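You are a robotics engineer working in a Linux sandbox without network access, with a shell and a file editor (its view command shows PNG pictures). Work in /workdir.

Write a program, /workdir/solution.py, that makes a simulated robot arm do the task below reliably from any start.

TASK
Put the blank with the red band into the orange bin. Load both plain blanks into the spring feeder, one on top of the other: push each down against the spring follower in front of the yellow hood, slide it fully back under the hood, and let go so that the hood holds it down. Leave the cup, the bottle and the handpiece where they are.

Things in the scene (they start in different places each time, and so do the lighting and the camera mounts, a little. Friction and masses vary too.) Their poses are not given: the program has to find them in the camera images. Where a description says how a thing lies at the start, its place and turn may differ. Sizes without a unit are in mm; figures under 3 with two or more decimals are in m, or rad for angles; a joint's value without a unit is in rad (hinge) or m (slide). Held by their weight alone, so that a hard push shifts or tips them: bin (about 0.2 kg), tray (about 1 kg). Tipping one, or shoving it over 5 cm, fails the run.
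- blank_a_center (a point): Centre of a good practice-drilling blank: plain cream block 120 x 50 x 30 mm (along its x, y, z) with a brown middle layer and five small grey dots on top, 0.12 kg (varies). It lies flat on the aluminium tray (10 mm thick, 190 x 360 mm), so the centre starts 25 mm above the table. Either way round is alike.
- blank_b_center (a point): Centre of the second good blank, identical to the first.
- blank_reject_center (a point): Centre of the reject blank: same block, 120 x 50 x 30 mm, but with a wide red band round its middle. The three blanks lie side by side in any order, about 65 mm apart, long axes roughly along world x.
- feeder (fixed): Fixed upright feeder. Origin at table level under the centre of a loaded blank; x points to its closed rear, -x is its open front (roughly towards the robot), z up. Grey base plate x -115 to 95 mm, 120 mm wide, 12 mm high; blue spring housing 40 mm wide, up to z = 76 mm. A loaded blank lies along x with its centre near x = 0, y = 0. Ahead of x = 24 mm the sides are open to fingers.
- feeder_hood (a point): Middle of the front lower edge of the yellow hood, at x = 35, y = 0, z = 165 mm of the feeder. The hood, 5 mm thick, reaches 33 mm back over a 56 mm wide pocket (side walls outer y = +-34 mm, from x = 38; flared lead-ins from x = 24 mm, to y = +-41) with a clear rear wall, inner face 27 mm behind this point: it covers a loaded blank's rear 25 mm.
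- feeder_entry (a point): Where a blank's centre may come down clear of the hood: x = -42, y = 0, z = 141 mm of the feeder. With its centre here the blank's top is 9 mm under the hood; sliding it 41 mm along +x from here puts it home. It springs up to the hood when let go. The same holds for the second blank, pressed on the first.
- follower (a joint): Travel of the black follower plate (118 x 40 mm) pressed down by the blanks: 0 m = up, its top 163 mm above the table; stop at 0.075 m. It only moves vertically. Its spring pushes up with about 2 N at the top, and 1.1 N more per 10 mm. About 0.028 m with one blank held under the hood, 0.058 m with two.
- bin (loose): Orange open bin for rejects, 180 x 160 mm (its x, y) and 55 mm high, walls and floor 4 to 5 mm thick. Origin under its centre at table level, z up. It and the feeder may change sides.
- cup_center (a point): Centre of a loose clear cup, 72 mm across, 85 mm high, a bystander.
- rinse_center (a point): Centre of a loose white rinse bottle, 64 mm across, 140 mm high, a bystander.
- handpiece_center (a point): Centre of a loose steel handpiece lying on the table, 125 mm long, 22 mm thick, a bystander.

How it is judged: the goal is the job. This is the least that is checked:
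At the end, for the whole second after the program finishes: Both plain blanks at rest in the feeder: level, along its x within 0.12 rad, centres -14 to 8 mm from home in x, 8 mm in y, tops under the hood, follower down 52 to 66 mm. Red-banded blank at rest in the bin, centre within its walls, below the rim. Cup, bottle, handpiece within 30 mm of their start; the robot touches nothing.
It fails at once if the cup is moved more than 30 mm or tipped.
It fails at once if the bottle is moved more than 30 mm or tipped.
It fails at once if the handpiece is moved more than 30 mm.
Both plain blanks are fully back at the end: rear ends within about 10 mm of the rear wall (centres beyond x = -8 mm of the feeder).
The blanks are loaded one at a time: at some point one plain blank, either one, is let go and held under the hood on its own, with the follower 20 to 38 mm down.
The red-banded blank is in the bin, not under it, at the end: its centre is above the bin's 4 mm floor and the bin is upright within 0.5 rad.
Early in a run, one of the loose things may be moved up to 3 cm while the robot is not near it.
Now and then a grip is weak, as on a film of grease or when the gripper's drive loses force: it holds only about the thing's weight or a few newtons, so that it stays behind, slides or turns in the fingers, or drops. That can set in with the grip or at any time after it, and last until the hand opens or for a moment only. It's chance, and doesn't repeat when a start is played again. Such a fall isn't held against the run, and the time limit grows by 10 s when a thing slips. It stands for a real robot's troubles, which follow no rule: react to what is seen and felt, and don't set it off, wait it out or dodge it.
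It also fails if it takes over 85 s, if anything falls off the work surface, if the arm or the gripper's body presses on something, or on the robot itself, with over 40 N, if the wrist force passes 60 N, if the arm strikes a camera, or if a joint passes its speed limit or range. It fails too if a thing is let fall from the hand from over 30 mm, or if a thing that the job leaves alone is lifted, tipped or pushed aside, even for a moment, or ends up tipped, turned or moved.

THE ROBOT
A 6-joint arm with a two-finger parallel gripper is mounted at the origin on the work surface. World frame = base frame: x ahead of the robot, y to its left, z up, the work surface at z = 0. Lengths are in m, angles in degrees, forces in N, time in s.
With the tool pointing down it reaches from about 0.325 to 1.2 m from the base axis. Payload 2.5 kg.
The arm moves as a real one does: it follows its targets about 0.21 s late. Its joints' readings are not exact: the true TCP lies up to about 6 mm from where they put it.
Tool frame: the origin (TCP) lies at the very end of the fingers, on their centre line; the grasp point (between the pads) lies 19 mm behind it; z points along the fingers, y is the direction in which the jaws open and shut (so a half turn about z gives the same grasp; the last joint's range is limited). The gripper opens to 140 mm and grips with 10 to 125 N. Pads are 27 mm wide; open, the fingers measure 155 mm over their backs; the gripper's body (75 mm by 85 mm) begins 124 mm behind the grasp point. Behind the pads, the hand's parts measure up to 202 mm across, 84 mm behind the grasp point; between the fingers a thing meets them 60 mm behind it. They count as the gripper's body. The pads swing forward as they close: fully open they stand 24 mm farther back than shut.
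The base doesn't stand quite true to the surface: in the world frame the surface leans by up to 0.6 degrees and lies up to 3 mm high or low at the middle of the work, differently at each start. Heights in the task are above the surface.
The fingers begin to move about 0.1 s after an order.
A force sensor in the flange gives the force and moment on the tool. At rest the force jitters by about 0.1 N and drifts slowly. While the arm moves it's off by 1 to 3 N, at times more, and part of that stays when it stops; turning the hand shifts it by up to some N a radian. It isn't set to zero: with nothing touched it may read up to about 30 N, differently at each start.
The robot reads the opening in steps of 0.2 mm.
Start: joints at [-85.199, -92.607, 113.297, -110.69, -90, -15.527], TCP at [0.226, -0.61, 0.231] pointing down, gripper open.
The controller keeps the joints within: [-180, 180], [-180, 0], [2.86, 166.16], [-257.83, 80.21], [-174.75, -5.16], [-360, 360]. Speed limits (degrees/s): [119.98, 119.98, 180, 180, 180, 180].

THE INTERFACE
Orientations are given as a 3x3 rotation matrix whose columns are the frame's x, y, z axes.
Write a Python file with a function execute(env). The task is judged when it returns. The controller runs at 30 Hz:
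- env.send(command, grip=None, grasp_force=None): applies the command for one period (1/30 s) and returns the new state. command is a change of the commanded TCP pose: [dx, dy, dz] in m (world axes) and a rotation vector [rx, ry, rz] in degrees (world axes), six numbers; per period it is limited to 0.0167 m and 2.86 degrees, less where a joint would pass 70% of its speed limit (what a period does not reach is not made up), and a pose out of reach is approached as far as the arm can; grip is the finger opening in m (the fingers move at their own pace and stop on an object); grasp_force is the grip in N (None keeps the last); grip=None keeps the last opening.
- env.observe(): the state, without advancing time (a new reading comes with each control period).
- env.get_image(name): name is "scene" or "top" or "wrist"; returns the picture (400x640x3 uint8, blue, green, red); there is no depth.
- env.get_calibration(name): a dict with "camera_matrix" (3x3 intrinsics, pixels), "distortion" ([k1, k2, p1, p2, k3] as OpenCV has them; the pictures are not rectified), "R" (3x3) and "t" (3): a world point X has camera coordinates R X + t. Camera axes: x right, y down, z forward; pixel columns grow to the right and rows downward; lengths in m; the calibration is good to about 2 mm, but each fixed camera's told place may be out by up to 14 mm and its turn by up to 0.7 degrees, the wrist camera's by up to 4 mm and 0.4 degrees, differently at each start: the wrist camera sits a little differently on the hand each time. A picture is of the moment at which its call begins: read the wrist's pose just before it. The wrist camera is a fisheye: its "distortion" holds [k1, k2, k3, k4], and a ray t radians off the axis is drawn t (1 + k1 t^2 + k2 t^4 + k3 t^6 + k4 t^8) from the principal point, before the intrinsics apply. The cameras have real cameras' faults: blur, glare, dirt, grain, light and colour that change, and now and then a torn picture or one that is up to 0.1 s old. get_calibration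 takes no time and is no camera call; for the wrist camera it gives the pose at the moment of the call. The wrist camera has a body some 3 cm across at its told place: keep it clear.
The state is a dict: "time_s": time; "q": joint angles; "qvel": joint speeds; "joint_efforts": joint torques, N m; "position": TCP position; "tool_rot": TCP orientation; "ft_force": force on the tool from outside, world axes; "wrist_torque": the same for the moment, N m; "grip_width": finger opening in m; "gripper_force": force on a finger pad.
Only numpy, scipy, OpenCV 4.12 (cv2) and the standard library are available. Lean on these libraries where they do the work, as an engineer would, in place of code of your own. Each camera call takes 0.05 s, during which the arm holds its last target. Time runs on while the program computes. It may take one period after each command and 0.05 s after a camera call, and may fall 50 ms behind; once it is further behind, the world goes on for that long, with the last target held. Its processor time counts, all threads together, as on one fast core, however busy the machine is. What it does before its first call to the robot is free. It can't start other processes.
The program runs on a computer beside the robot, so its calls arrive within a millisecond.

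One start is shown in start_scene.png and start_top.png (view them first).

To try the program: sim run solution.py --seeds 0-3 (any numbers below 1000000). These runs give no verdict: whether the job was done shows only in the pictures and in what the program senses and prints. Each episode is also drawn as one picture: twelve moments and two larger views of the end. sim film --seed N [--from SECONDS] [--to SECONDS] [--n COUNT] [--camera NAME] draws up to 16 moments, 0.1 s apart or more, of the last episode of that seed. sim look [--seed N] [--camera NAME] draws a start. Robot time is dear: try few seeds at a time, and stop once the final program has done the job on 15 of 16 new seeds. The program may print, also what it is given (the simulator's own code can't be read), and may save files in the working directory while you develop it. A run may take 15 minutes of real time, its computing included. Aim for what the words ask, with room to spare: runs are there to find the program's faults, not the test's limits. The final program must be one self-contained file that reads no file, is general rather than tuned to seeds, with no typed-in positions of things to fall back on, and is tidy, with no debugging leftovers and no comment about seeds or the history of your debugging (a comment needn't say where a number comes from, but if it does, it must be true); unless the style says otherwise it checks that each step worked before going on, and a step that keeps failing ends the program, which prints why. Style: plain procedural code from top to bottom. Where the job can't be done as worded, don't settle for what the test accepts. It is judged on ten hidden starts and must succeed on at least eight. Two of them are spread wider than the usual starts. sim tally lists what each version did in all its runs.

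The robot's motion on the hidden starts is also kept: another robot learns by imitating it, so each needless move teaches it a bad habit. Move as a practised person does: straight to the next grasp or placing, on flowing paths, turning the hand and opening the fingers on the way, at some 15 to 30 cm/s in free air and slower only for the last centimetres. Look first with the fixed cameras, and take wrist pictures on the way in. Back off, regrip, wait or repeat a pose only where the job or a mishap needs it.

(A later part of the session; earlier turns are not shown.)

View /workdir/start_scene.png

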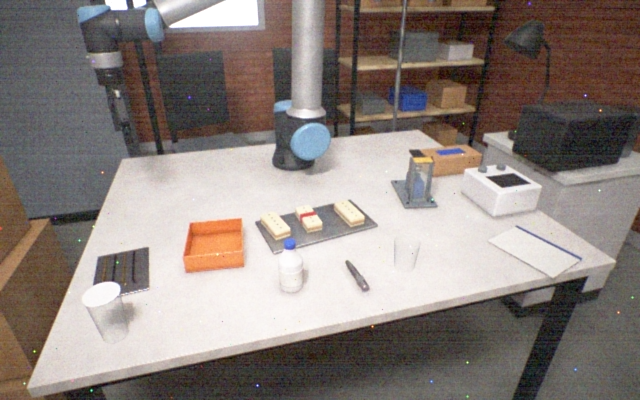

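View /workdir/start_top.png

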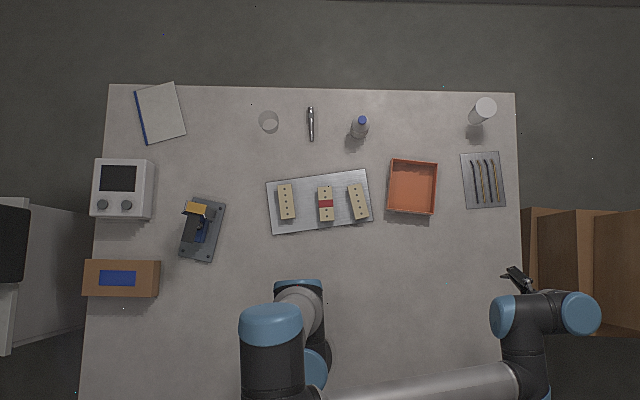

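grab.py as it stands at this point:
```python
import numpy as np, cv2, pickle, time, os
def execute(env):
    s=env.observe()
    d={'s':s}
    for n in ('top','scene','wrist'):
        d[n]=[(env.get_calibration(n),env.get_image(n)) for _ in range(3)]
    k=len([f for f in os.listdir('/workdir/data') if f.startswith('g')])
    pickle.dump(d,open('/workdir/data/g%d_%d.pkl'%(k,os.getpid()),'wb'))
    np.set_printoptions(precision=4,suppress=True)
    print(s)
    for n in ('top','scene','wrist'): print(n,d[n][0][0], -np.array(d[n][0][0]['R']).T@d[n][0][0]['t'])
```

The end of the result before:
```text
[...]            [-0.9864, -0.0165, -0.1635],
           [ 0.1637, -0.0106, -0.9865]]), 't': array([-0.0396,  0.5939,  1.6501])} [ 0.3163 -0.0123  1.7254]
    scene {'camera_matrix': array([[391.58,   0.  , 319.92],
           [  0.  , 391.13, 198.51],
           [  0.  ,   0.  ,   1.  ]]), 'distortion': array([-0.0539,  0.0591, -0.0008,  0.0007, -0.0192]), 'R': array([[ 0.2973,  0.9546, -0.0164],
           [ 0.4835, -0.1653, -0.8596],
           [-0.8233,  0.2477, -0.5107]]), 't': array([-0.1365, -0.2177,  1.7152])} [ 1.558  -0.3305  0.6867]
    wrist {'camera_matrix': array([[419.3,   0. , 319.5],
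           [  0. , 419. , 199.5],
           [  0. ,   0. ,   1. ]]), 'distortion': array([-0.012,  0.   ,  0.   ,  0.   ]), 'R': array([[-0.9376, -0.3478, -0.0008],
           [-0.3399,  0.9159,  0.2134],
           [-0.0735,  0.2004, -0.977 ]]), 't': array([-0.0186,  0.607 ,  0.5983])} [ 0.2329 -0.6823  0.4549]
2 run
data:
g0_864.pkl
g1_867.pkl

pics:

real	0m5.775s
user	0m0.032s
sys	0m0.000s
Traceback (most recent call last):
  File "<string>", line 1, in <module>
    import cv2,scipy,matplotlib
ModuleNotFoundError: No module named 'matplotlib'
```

```bash
cd /workdir; sim run grab.py --seeds 2-15 | grep -c ran; ls data pics; cat > m.py <<'E'
import pickle,glob,cv2,numpy as np
fs=sorted(glob.glob('data/g*.pkl'),key=lambda f:int(f.split('_')[1][:-4]))
print(fs)
D=[pickle.load(open(f,'rb')) for f in fs]
ims=[cv2.resize(d['top'][0][1][60:320,70:550],None,fx=1.3,fy=1.3,interpolation=cv2.INTER_CUBIC) for d in D]
cv2.imwrite('pics/tops.png',np.vstack([np.hstack(ims[i:i+3]) for i in range(0,15,3)]))
ims=[d['scene'][0][1][80:340] for d in D]
cv2.imwrite('pics/scenes.png',np.vstack([np.hstack(ims[i:i+3]) for i in range(0,15,3)]))
cv2.imwrite('pics/w.png',D[0]['wrist'][0][1])
E
python3 m.py
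```

View /workdir/pics/tops.png

View /workdir/pics/scenes.png

View /workdir/pics/w.png

```text
14
data:
g0_864.pkl
g10_5466.pkl
g11_5469.pkl
g12_5463.pkl
g13_5472.pkl
g14_7291.pkl
g15_7294.pkl
g1_867.pkl
g2_1811.pkl
g3_1808.pkl
g4_1806.pkl
g5_1810.pkl
g6_3635.pkl
g7_3644.pkl
g8_3640.pkl
g9_3638.pkl

pics:
['data/g0_864.pkl', 'data/g1_867.pkl', 'data/g4_1806.pkl', 'data/g3_1808.pkl', 'data/g5_1810.pkl', 'data/g2_1811.pkl', 'data/g6_3635.pkl', 'data/g9_3638.pkl', 'data/g8_3640.pkl', 'data/g7_3644.pkl', 'data/g12_5463.pkl', 'data/g10_5466.pkl', 'data/g11_5469.pkl', 'data/g13_5472.pkl', 'data/g14_7291.pkl', 'data/g15_7294.pkl']
```

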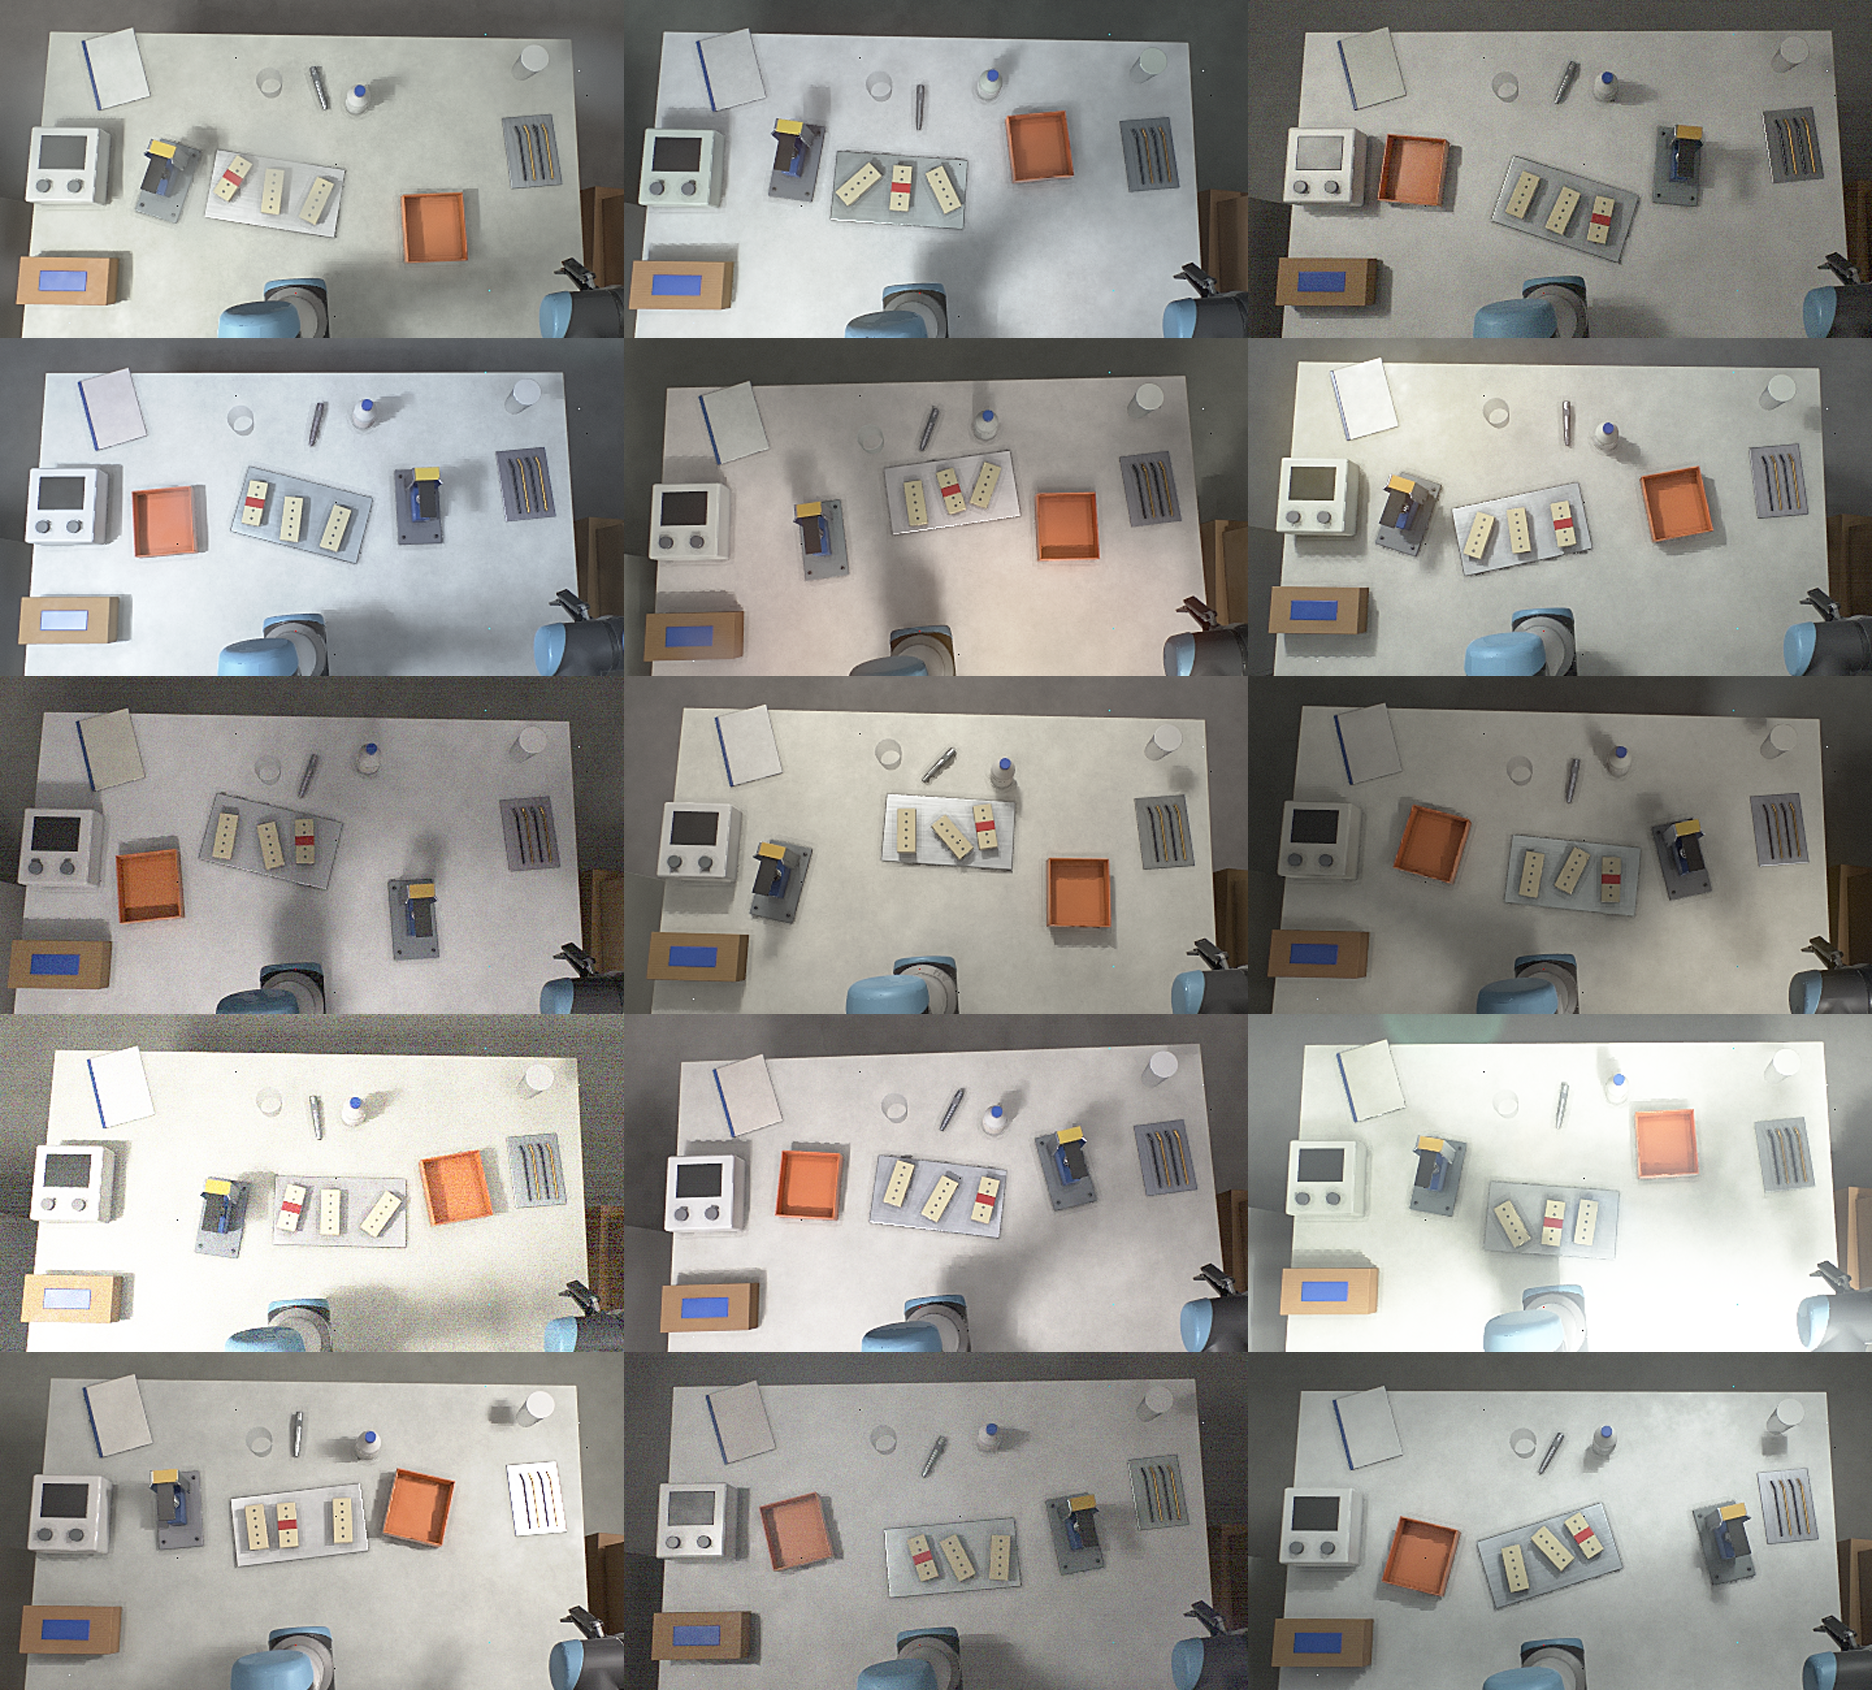

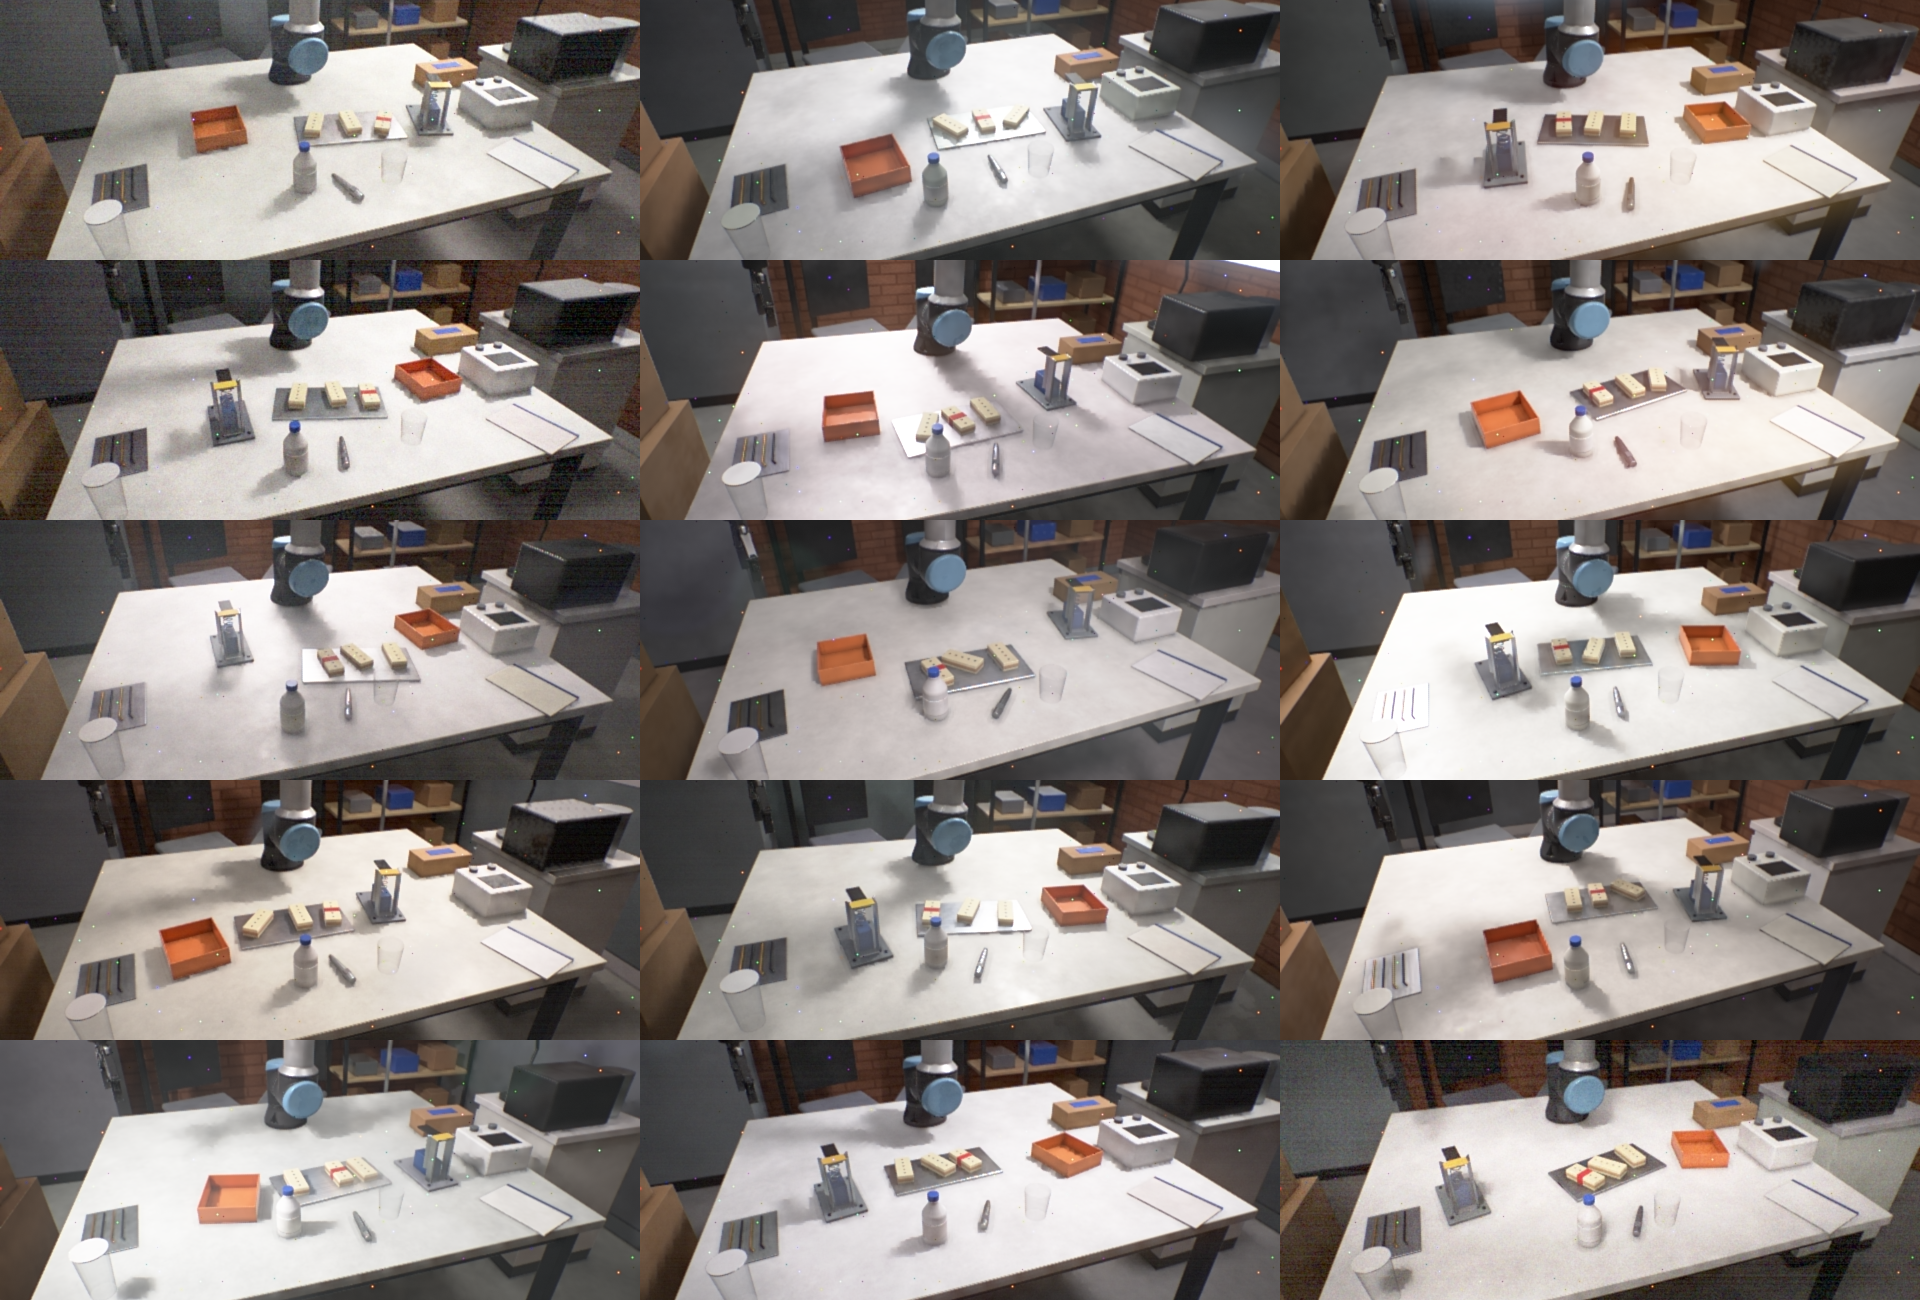

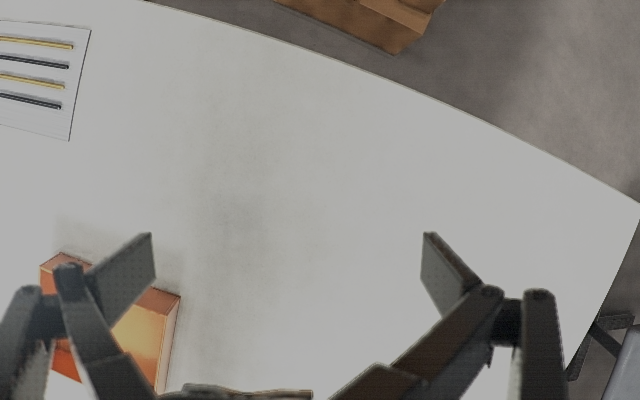

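```bash
cd /workdir; cat > ov.py <<'E'
import pickle,glob,cv2,numpy as np
fs=sorted(glob.glob('data/g*.pkl'),key=lambda f:int(f.split('_')[1][:-4]))
D=[pickle.load(open(f,'rb')) for f in fs]
def plan(img,cal,z,res=0.004,x0=0.15,x1=1.05,y0=-0.8,y1=0.8):
    xs=np.arange(x0,x1,res); ys=np.arange(y0,y1,res)
    K=cal['camera_matrix'];R=cal['R'];t=cal['t']
    H=K@np.c_[R[:,1]*res,R[:,0]*res,R@[x0,y0,z]+t]
    return cv2.warpPerspective(img,H,(len(ys),len(xs)),flags=cv2.INTER_LINEAR|cv2.WARP_INVERSE_MAP)
if __name__=='__main__':
    out=[]
    for i in (0,6,9,11,8,4):
        c,im=D[i]['top'][0]
        p=plan(im,c,0.04).astype(np.float32)
        p=cv2.GaussianBlur(p,(0,0),0.8)
        L=np.log(p+8)
        y=(L[...,1]+L[...,2])/2-L[...,0]; r=L[...,2]-L[...,1]
        y-=np.median(y); r-=np.median(r)
        g=lambda a:cv2.cvtColor(np.clip(128+a*250,0,255).astype(np.uint8),cv2.COLOR_GRAY2BGR)
        out.append(np.hstack([p.astype(np.uint8),g(y),g(r)]))
    cv2.imwrite('pics/a.png',cv2.resize(np.vstack(out),None,fx=1.4,fy=1.4))
E
python3 ov.py
```

View /workdir/pics/a.png

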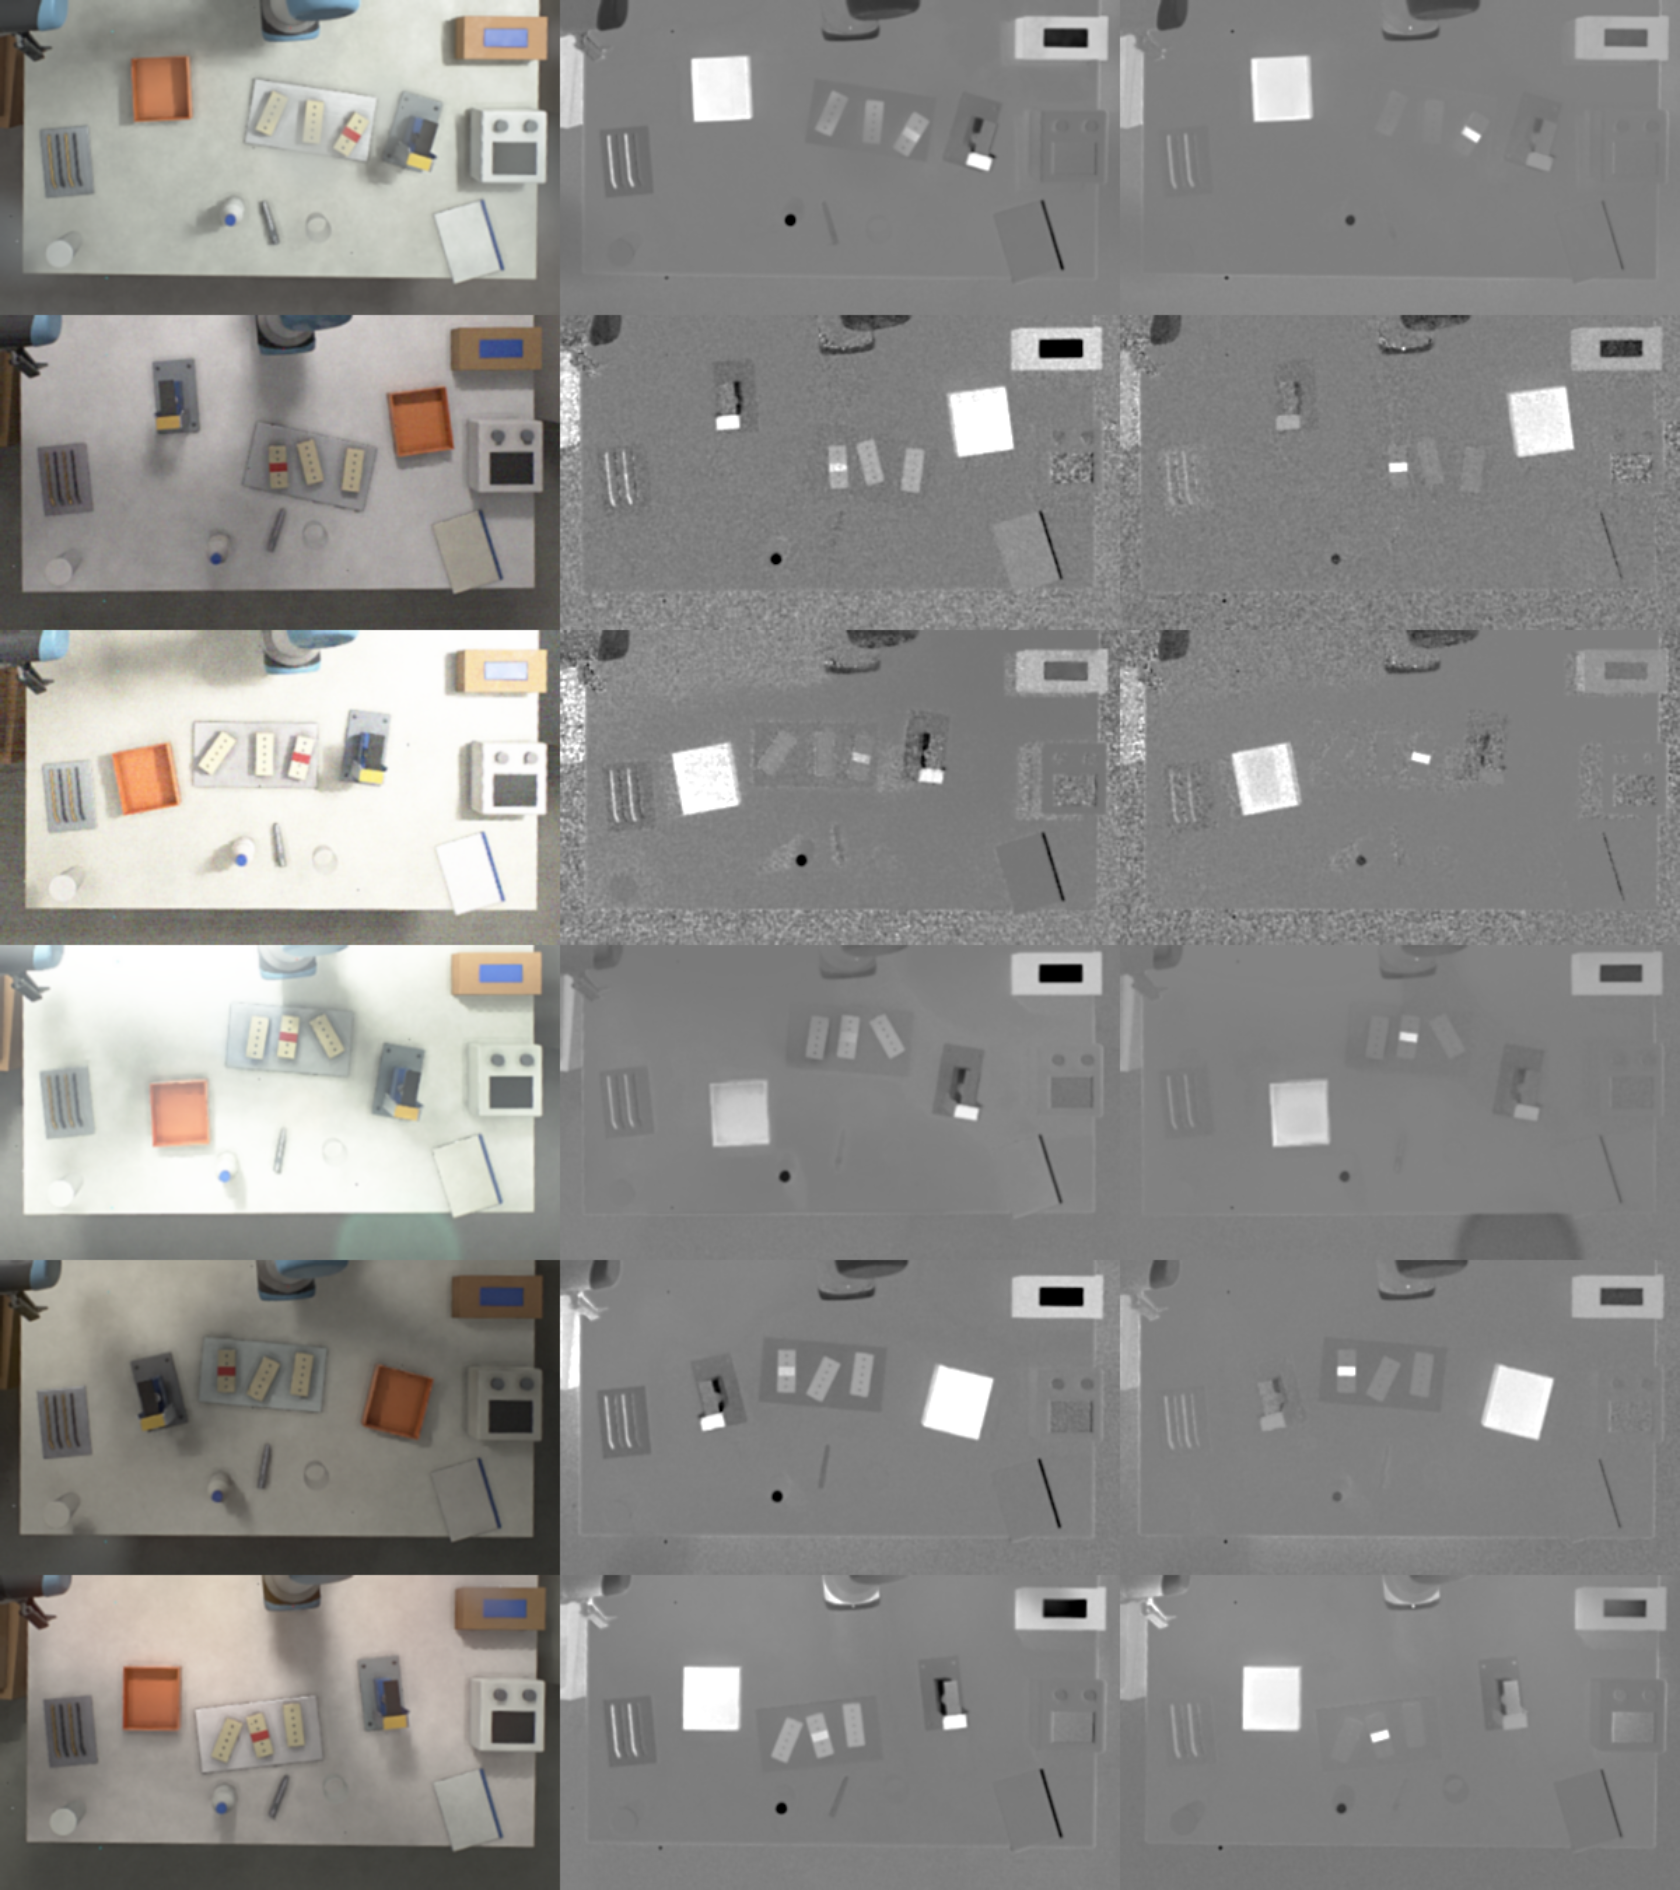

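```bash
cd /workdir; cat > coarse.py <<'E'
import numpy as np, cv2
from scipy.spatial.transform import Rotation
cv2.setNumThreads(1)
def project(points, cal, fisheye=False):
    cam = np.asarray(points, float).reshape(-1, 3) @ cal["R"].T + cal["t"]
    K=cal['camera_matrix']
    if len(cal['distortion'])==4:
        return cv2.fisheye.projectPoints(cam[None], np.zeros(3), np.zeros(3), K, cal['distortion'])[0].reshape(-1,2)
    return cv2.projectPoints(cam, np.zeros(3), np.zeros(3), K, cal['distortion'])[0].reshape(-1,2)
def channels(img):
    L=np.log(cv2.GaussianBlur(img.astype(np.float32),(0,0),0.8)+12)
    return cv2.transform(L,np.float32([[-1,.5,.5],[0,-1,1],[1/3,1/3,1/3]]))
def plan(img,cal,z,lo,hi,res):
    nx,ny=[int((hi[i]-lo[i])/res/8)+1 for i in (0,1)]
    gx=lo[0]+(np.arange(nx)*8+3.5)*res; gy=lo[1]+(np.arange(ny)*8+3.5)*res
    X,Y=np.meshgrid(gx,gy)
    uv=project(np.c_[X.ravel(),Y.ravel(),np.full(X.size,z)],cal).reshape(ny,nx,2).astype(np.float32)
    uv=cv2.resize(uv,None,fx=8,fy=8)
    return cv2.remap(img,uv,None,cv2.INTER_LINEAR,borderMode=cv2.BORDER_REPLICATE)
def find_boxes(ch,lo,res,size,angles,count=1,rim=0.012):
    h,w=ch.shape; n=int(np.hypot(h,w))
    a,b=[int(round(s/res))//2*2+1 for s in size]; r=int(round(rim/res))//2*2+1
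    found=[]
    for ang in angles:
        c,s=np.cos(ang),np.sin(ang)
        nw,nh=int(abs(c)*w+abs(s)*h),int(abs(s)*w+abs(c)*h)
        A=np.array([[c,-s],[s,c]]); o=np.array([w,h])/2-A@[nw/2,nh/2]
        t=cv2.warpAffine(ch,np.c_[A,o],(nw,nh),flags=cv2.INTER_LINEAR|cv2.WARP_INVERSE_MAP,borderMode=cv2.BORDER_CONSTANT,borderValue=float(0))
        inside=cv2.blur(t,(a,b)); e=cv2.blur(t,(r,b)); sd=cv2.blur(t,(a,r))
        da,db=(a+r)//2+1,(b+r)//2+1
        out=np.maximum(np.maximum(np.roll(e,da,1),np.roll(e,-da,1)),np.maximum(np.roll(sd,db,0),np.roll(sd,-db,0)))
        sc=inside-out
        for _ in range(count+3):
            _,v,_,p=cv2.minMaxLoc(sc)
            found.append((v,*(np.array(lo)+(A@p+o)*res),ang))
            cv2.circle(sc,p,b,-1,-1)
    best=[]
    for f in sorted(found,reverse=True):
        if all(np.hypot(f[1]-g[1],f[2]-g[2])>size[1] for g in best): best.append(f)
    return best[:count]
LO,HI=(0.25,-0.7),(1.0,0.7)
def survey(img,cal):
    ch=channels(img); res=.004
    def P(z):
        p=plan(ch,cal,z,LO,HI,res); return p-np.median(p[::4,::4].reshape(-1,3),0).astype(np.float32)
    p=P(0.04)
    bl=find_boxes(np.clip(p[...,0],-.1,.3)-0.5*np.clip(p[...,1]-.2,0,.1)*0,LO,res,(.12,.05),np.radians(np.arange(-90,90,7.5)),6)
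    p2=P(0.055)
    bn=find_boxes(p2[...,1],LO,res,(.18,.16),np.radians(np.arange(-90,90,7.5)),2)
    p3=P(0.17)
    hd=find_boxes(p3[...,0]-p3[...,1],LO,res,(.033,.068),np.radians(np.arange(-45,46,7.5)),2,.008)
    return bl,bn,hd,p
if __name__=='__main__':
    from ov import D
    import time
    np.set_printoptions(precision=3,suppress=True,linewidth=200)
    for d in D:
        c,im=d['top'][0]; t=time.time()
        bl,bn,hd,p=survey(im,c)
        print(round(time.time()-t,3),np.array(bl).ravel(),'\n   ',np.array(bn).ravel(),np.array(hd).ravel())
E
python3 coarse.py
```

```text
0.098 [ 0.137  0.531  0.202 -0.524  0.135  0.293  0.557  1.047  0.121  0.31   0.64  -1.178  0.118  0.623  0.417  1.047  0.117  0.595  0.371  1.178  0.094  0.475 -0.025 -0.393] 
    [ 0.373  0.402 -0.336  0.     0.055  0.27   0.584 -1.571] [ 0.35   0.584  0.359 -0.262  0.083  0.481  0.194 -0.524]
0.092 [ 0.176  0.502  0.084  0.     0.149  0.496 -0.029  0.524  0.139  0.51   0.196 -0.785  0.137  0.654  0.369  1.44   0.135  0.273  0.574 -1.44   0.121  0.673  0.416  1.047] 
    [ 0.415  0.615 -0.281  0.131  0.076  0.235  0.618  1.309] [ 0.447  0.632  0.359 -0.131  0.083  0.283  0.677  0.785]
0.086 [ 0.207  0.422 -0.09  -0.262  0.183  0.445  0.009 -0.393  0.179  0.486  0.117 -0.393  0.154  0.295  0.56   1.047  0.125  0.657 -0.346  1.44   0.12   0.312  0.646 -1.178] 
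    [ 0.267  0.555  0.414 -0.131  0.083  0.25   0.504  0.   ] [ 0.323  0.629 -0.31  -0.131  0.112  0.446 -0.688  0.   ]
0.092 [ 0.181  0.562  0.13  -0.131  0.167  0.488 -0.087 -0.393  0.159  0.517  0.032 -0.131  0.131  0.291  0.553  1.047  0.129  0.638 -0.364 -1.571  0.114  0.649 -0.314  1.178] 
    [0.327 0.512 0.375 0.131 0.042 0.545 0.071 1.178] [ 0.395  0.61  -0.316  0.     0.081  0.578  0.104  0.   ]
0.089 [ 0.179  0.605 -0.06   0.262  0.158  0.577  0.037  0.131  0.15   0.279  0.558 -1.44   0.149  0.616 -0.153 -0.393  0.121  0.57   0.352 -1.571  0.117  0.58   0.302 -1.178] 
    [ 0.377  0.498 -0.368  0.     0.06   0.25   0.56   0.   ] [ 0.358  0.55   0.296  0.     0.108  0.62  -0.045  0.393]
0.098 [ 0.19   0.486 -0.036  0.131  0.153  0.466  0.083  0.131  0.145  0.277  0.538 -1.44   0.131  0.451  0.188 -0.393  0.115  0.267  0.709 -0.654  0.112  0.547  0.415 -0.131] 
    [ 0.417  0.542 -0.339  0.131  0.058  0.235  0.557  1.44 ] [ 0.272  0.567  0.372 -0.262  0.09   0.51  -0.028  0.   ]
0.079 [ 0.188  0.582 -0.008  0.     0.165  0.592  0.207 -0.131  0.162  0.567  0.083  0.262  0.148  0.285  0.543  1.047  0.124  0.458 -0.344 -1.571  0.119  0.296  0.643 -1.178] 
    [ 0.414  0.449  0.395  0.131  0.054  0.563  0.023 -1.44 ] [ 0.314  0.444 -0.299  0.131  0.116  0.28   0.657  0.785]
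0.078 [ 0.193  0.619 -0.126  0.262  0.169  0.589 -0.036  0.785  0.164  0.602  0.088  0.     0.15   0.289  0.55   1.047  0.129  0.527  0.424  1.309  0.126  0.539  0.476  1.44 ] 
    [ 0.397  0.45  -0.376  0.     0.059  0.25   0.48  -1.571] [ 0.345  0.518  0.411 -0.131  0.088  0.286  0.663  0.785]
0.091 [ 0.192  0.466 -0.156  0.     0.169  0.476  0.061 -0.131  0.161  0.487 -0.05  -0.524  0.157  0.29   0.544  1.047  0.121  0.62  -0.391 -1.309  0.118  0.306  0.639 -1.178] 
    [ 0.388  0.552  0.33  -0.262  0.069  0.27   0.576 -1.571] [ 0.342  0.59  -0.341  0.262  0.077  0.289 -0.669 -0.785]
0.088 [ 0.126  0.57   0.284 -1.571  0.117  0.298  0.558  1.047  0.101  0.586  0.231 -1.047  0.09   0.317  0.635 -1.178  0.079  0.512  0.059 -0.262  0.067  0.499 -0.181 -0.524] 
    [ 0.35   0.572 -0.379  0.131  0.039  0.247  0.531 -0.131] [ 0.358  0.548  0.237 -0.131  0.138  0.346 -0.7    0.   ]
0.075 [ 0.215  0.505 -0.108 -0.262  0.183  0.511  0.015 -0.524  0.169  0.559  0.126 -0.393  0.143  0.284  0.566  1.047  0.121  0.684 -0.37  -1.309  0.111  0.684 -0.318  1.309] 
    [ 0.426  0.561  0.369 -0.131  0.053  0.24   0.568 -0.131] [ 0.387  0.647 -0.322  0.262  0.104  0.458 -0.087 -0.393]
0.084 [ 0.123  0.41   0.021 -0.131  0.123  0.408  0.132  0.524  0.114  0.252  0.686 -0.785  0.105  0.635  0.383  1.44   0.101  0.268  0.636  1.178  0.097  0.268  0.554 -1.178] 
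    [ 0.269  0.626 -0.288  0.     0.055  0.231  0.621  1.178] [ 0.213  0.604  0.327 -0.131  0.056  0.44   0.021 -0.262]
0.085 [ 0.185  0.536  0.076  0.131  0.161  0.529  0.16   0.131  0.157  0.546 -0.068  0.     0.155  0.291  0.562  1.047  0.122  0.67   0.436 -1.571  0.118  0.308  0.635 -1.178] 
    [ 0.397  0.58  -0.274 -0.262  0.076  0.225  0.514 -0.131] [0.265 0.637 0.38  0.131 0.084 0.481 0.061 0.131]
0.092 [ 0.168  0.463  0.05   0.393  0.155  0.462 -0.156  0.     0.143  0.46  -0.046  0.393  0.123  0.32   0.636 -1.178  0.122  0.297  0.57   0.916  0.12   0.612 -0.412 -1.178] 
    [0.248 0.539 0.391 0.262 0.069 0.25  0.572 0.   ] [ 0.281  0.585 -0.361  0.131  0.074  0.426 -0.7    0.   ]
0.089 [ 0.2    0.531 -0.045  0.654  0.191  0.441  0.137  0.262  0.184  0.498  0.038  0.785  0.134  0.284  0.557  1.047  0.119  0.618 -0.467 -0.916  0.111  0.296  0.643 -1.178] 
    [ 0.376  0.47   0.381 -0.262  0.053  0.242  0.58  -0.131] [ 0.232  0.58  -0.414  0.262  0.089  0.487 -0.062  0.524]
0.095 [ 0.184  0.496  0.026 -0.393  0.159  0.47  -0.128  0.     0.155  0.284  0.557  1.047  0.144  0.47  -0.236 -0.262  0.114  0.638 -0.451 -1.047  0.109  0.297  0.639 -1.178] 
    [ 0.419  0.623  0.329  0.131  0.058  0.274  0.588 -1.571] [ 0.2    0.602 -0.4    0.262  0.1    0.517  0.    -0.262]
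```

```bash
cd /workdir; cat > ex_tail.py <<'E'

import pickle
def execute(env):
    cal=env.get_calibration('top'); img=env.get_image('top')
    bl,bn,hd,p=survey(img,cal)
    hood=hd[0]
    bl=[b for b in bl if abs(b[2])<0.25 and np.hypot(b[1]-hood[1],b[2]-hood[2])>.1][:3]
    red=[p[int((b[2]-LO[1])/.004),int((b[1]-LO[0])/.004),1] for b in bl]
    bl.pop(int(np.argmax(red)))
    b=bl[0]
    s=env.observe(); cmd=np.r_[s['position'],np.arctan2(s['tool_rot'][1,0],s['tool_rot'][0,0])]
    log=[];tr=[]
    def snap(tag):
        s=env.observe();c=env.get_calibration('wrist');log.append((tag,s,c,env.get_image('wrist')))
    def go(g,T,grip=None,f=None,hold=12,every=0,tag=''):
        g=np.array(g,float);a=cmd.copy();n=int(T*30)
        for i in range(1,n+hold+1):
            u=min(i/n,1);q=a+(g-a)*u*u*(3-2*u);d=q-cmd;cmd[:]=q
            s=env.send([*d[:3],0,0,np.degrees(d[3])],grip,f);tr.append((cmd.copy(),s))
            if every and i%every==0: snap(tag+'m')
        snap(tag)
    go([b[1],b[2],.2,b[3]],2.5,.08,every=10,tag='a')
    go([b[1],b[2],.1,b[3]],.7,tag='b')
    go([b[1],b[2],.06,b[3]],.5,tag='c')
    yaw=hood[3]; ex=np.array([np.cos(yaw),np.sin(yaw)]); o=np.array(hood[1:3])-ex*.0515
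    go([b[1],b[2],.25,b[3]],.8,tag='d')
    go([*(o-ex*.1),.25,yaw],1.5,tag='e')
    go([*(o-ex*.042),.21,yaw],.6,tag='f')
    go([*(o-ex*.042),.21,yaw],.3,grip=.05,hold=20,tag='g')
    go([*(o-ex*.042),.21,yaw],.3,grip=.0,hold=20,tag='h')
    pickle.dump((log,tr,b,hood),open('/workdir/data/e_%d.pkl'%int(hood[1]*1e4),'wb'))
E
sed '/^if __name__/,$d' coarse.py > ex.py; cat ex_tail.py >> ex.py; sim run ex.py --seeds 0-2; cat > m.py <<'E'
import pickle,glob,cv2,numpy as np
rows=[]
for f in sorted(glob.glob('data/e_*.pkl')):
    log,tr,b,h=pickle.load(open(f,'rb'))
    print(f,b,h)
    rows.append(np.vstack([l[3] for l in log if l[0] in 'abefh']))
cv2.imwrite('pics/a.png',np.hstack(rows))
E
python3 m.py
```

View /workdir/pics/a.png

```text
seed 0: ran (13.08 s)
  peaks (forces smoothed over 0.04 s; joint_speed as a share of its limit): {'wrist_N': 1.72, 'joint_speed': 0.43}
seed 1: ran (13.08 s)
  peaks (forces smoothed over 0.04 s; joint_speed as a share of its limit): {'wrist_N': 1.75, 'joint_speed': 0.46}
seed 2: ran (13.08 s)
  peaks (forces smoothed over 0.04 s; joint_speed as a share of its limit): {'wrist_N': 1.76, 'joint_speed': 0.37}
seed 0 drawn, picture: /workdir/pics/film_19_0.png
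seed 1 drawn, picture: /workdir/pics/film_19_1.png
seed 2 drawn, picture: /workdir/pics/film_19_2.png
3 run
data/e_5841.pkl (0.0943756178021431, np.float64(0.47467624153033705), np.float64(-0.025256452059340906), np.float64(-0.39269908169872414)) (0.3501322567462921, np.float64(0.5841806692033622), np.float64(0.35899018898974555), np.float64(-0.2617993877991494))
data/e_6289.pkl (0.18259671330451965, np.float64(0.44537472887718743), np.float64(0.00852847588548844), np.float64(-0.39269908169872414)) (0.32328298687934875, np.float64(0.6289678430368011), np.float64(-0.31002973966855063), np.float64(-0.1308996938995747))
data/e_6323.pkl (0.1488097459077835, np.float64(0.4962205450853163), np.float64(-0.029358983848622455), np.float64(0.5235987755982988)) (0.44739484786987305, np.float64(0.6323558663155152), np.float64(0.35925384843014374), np.float64(-0.1308996938995747))
```

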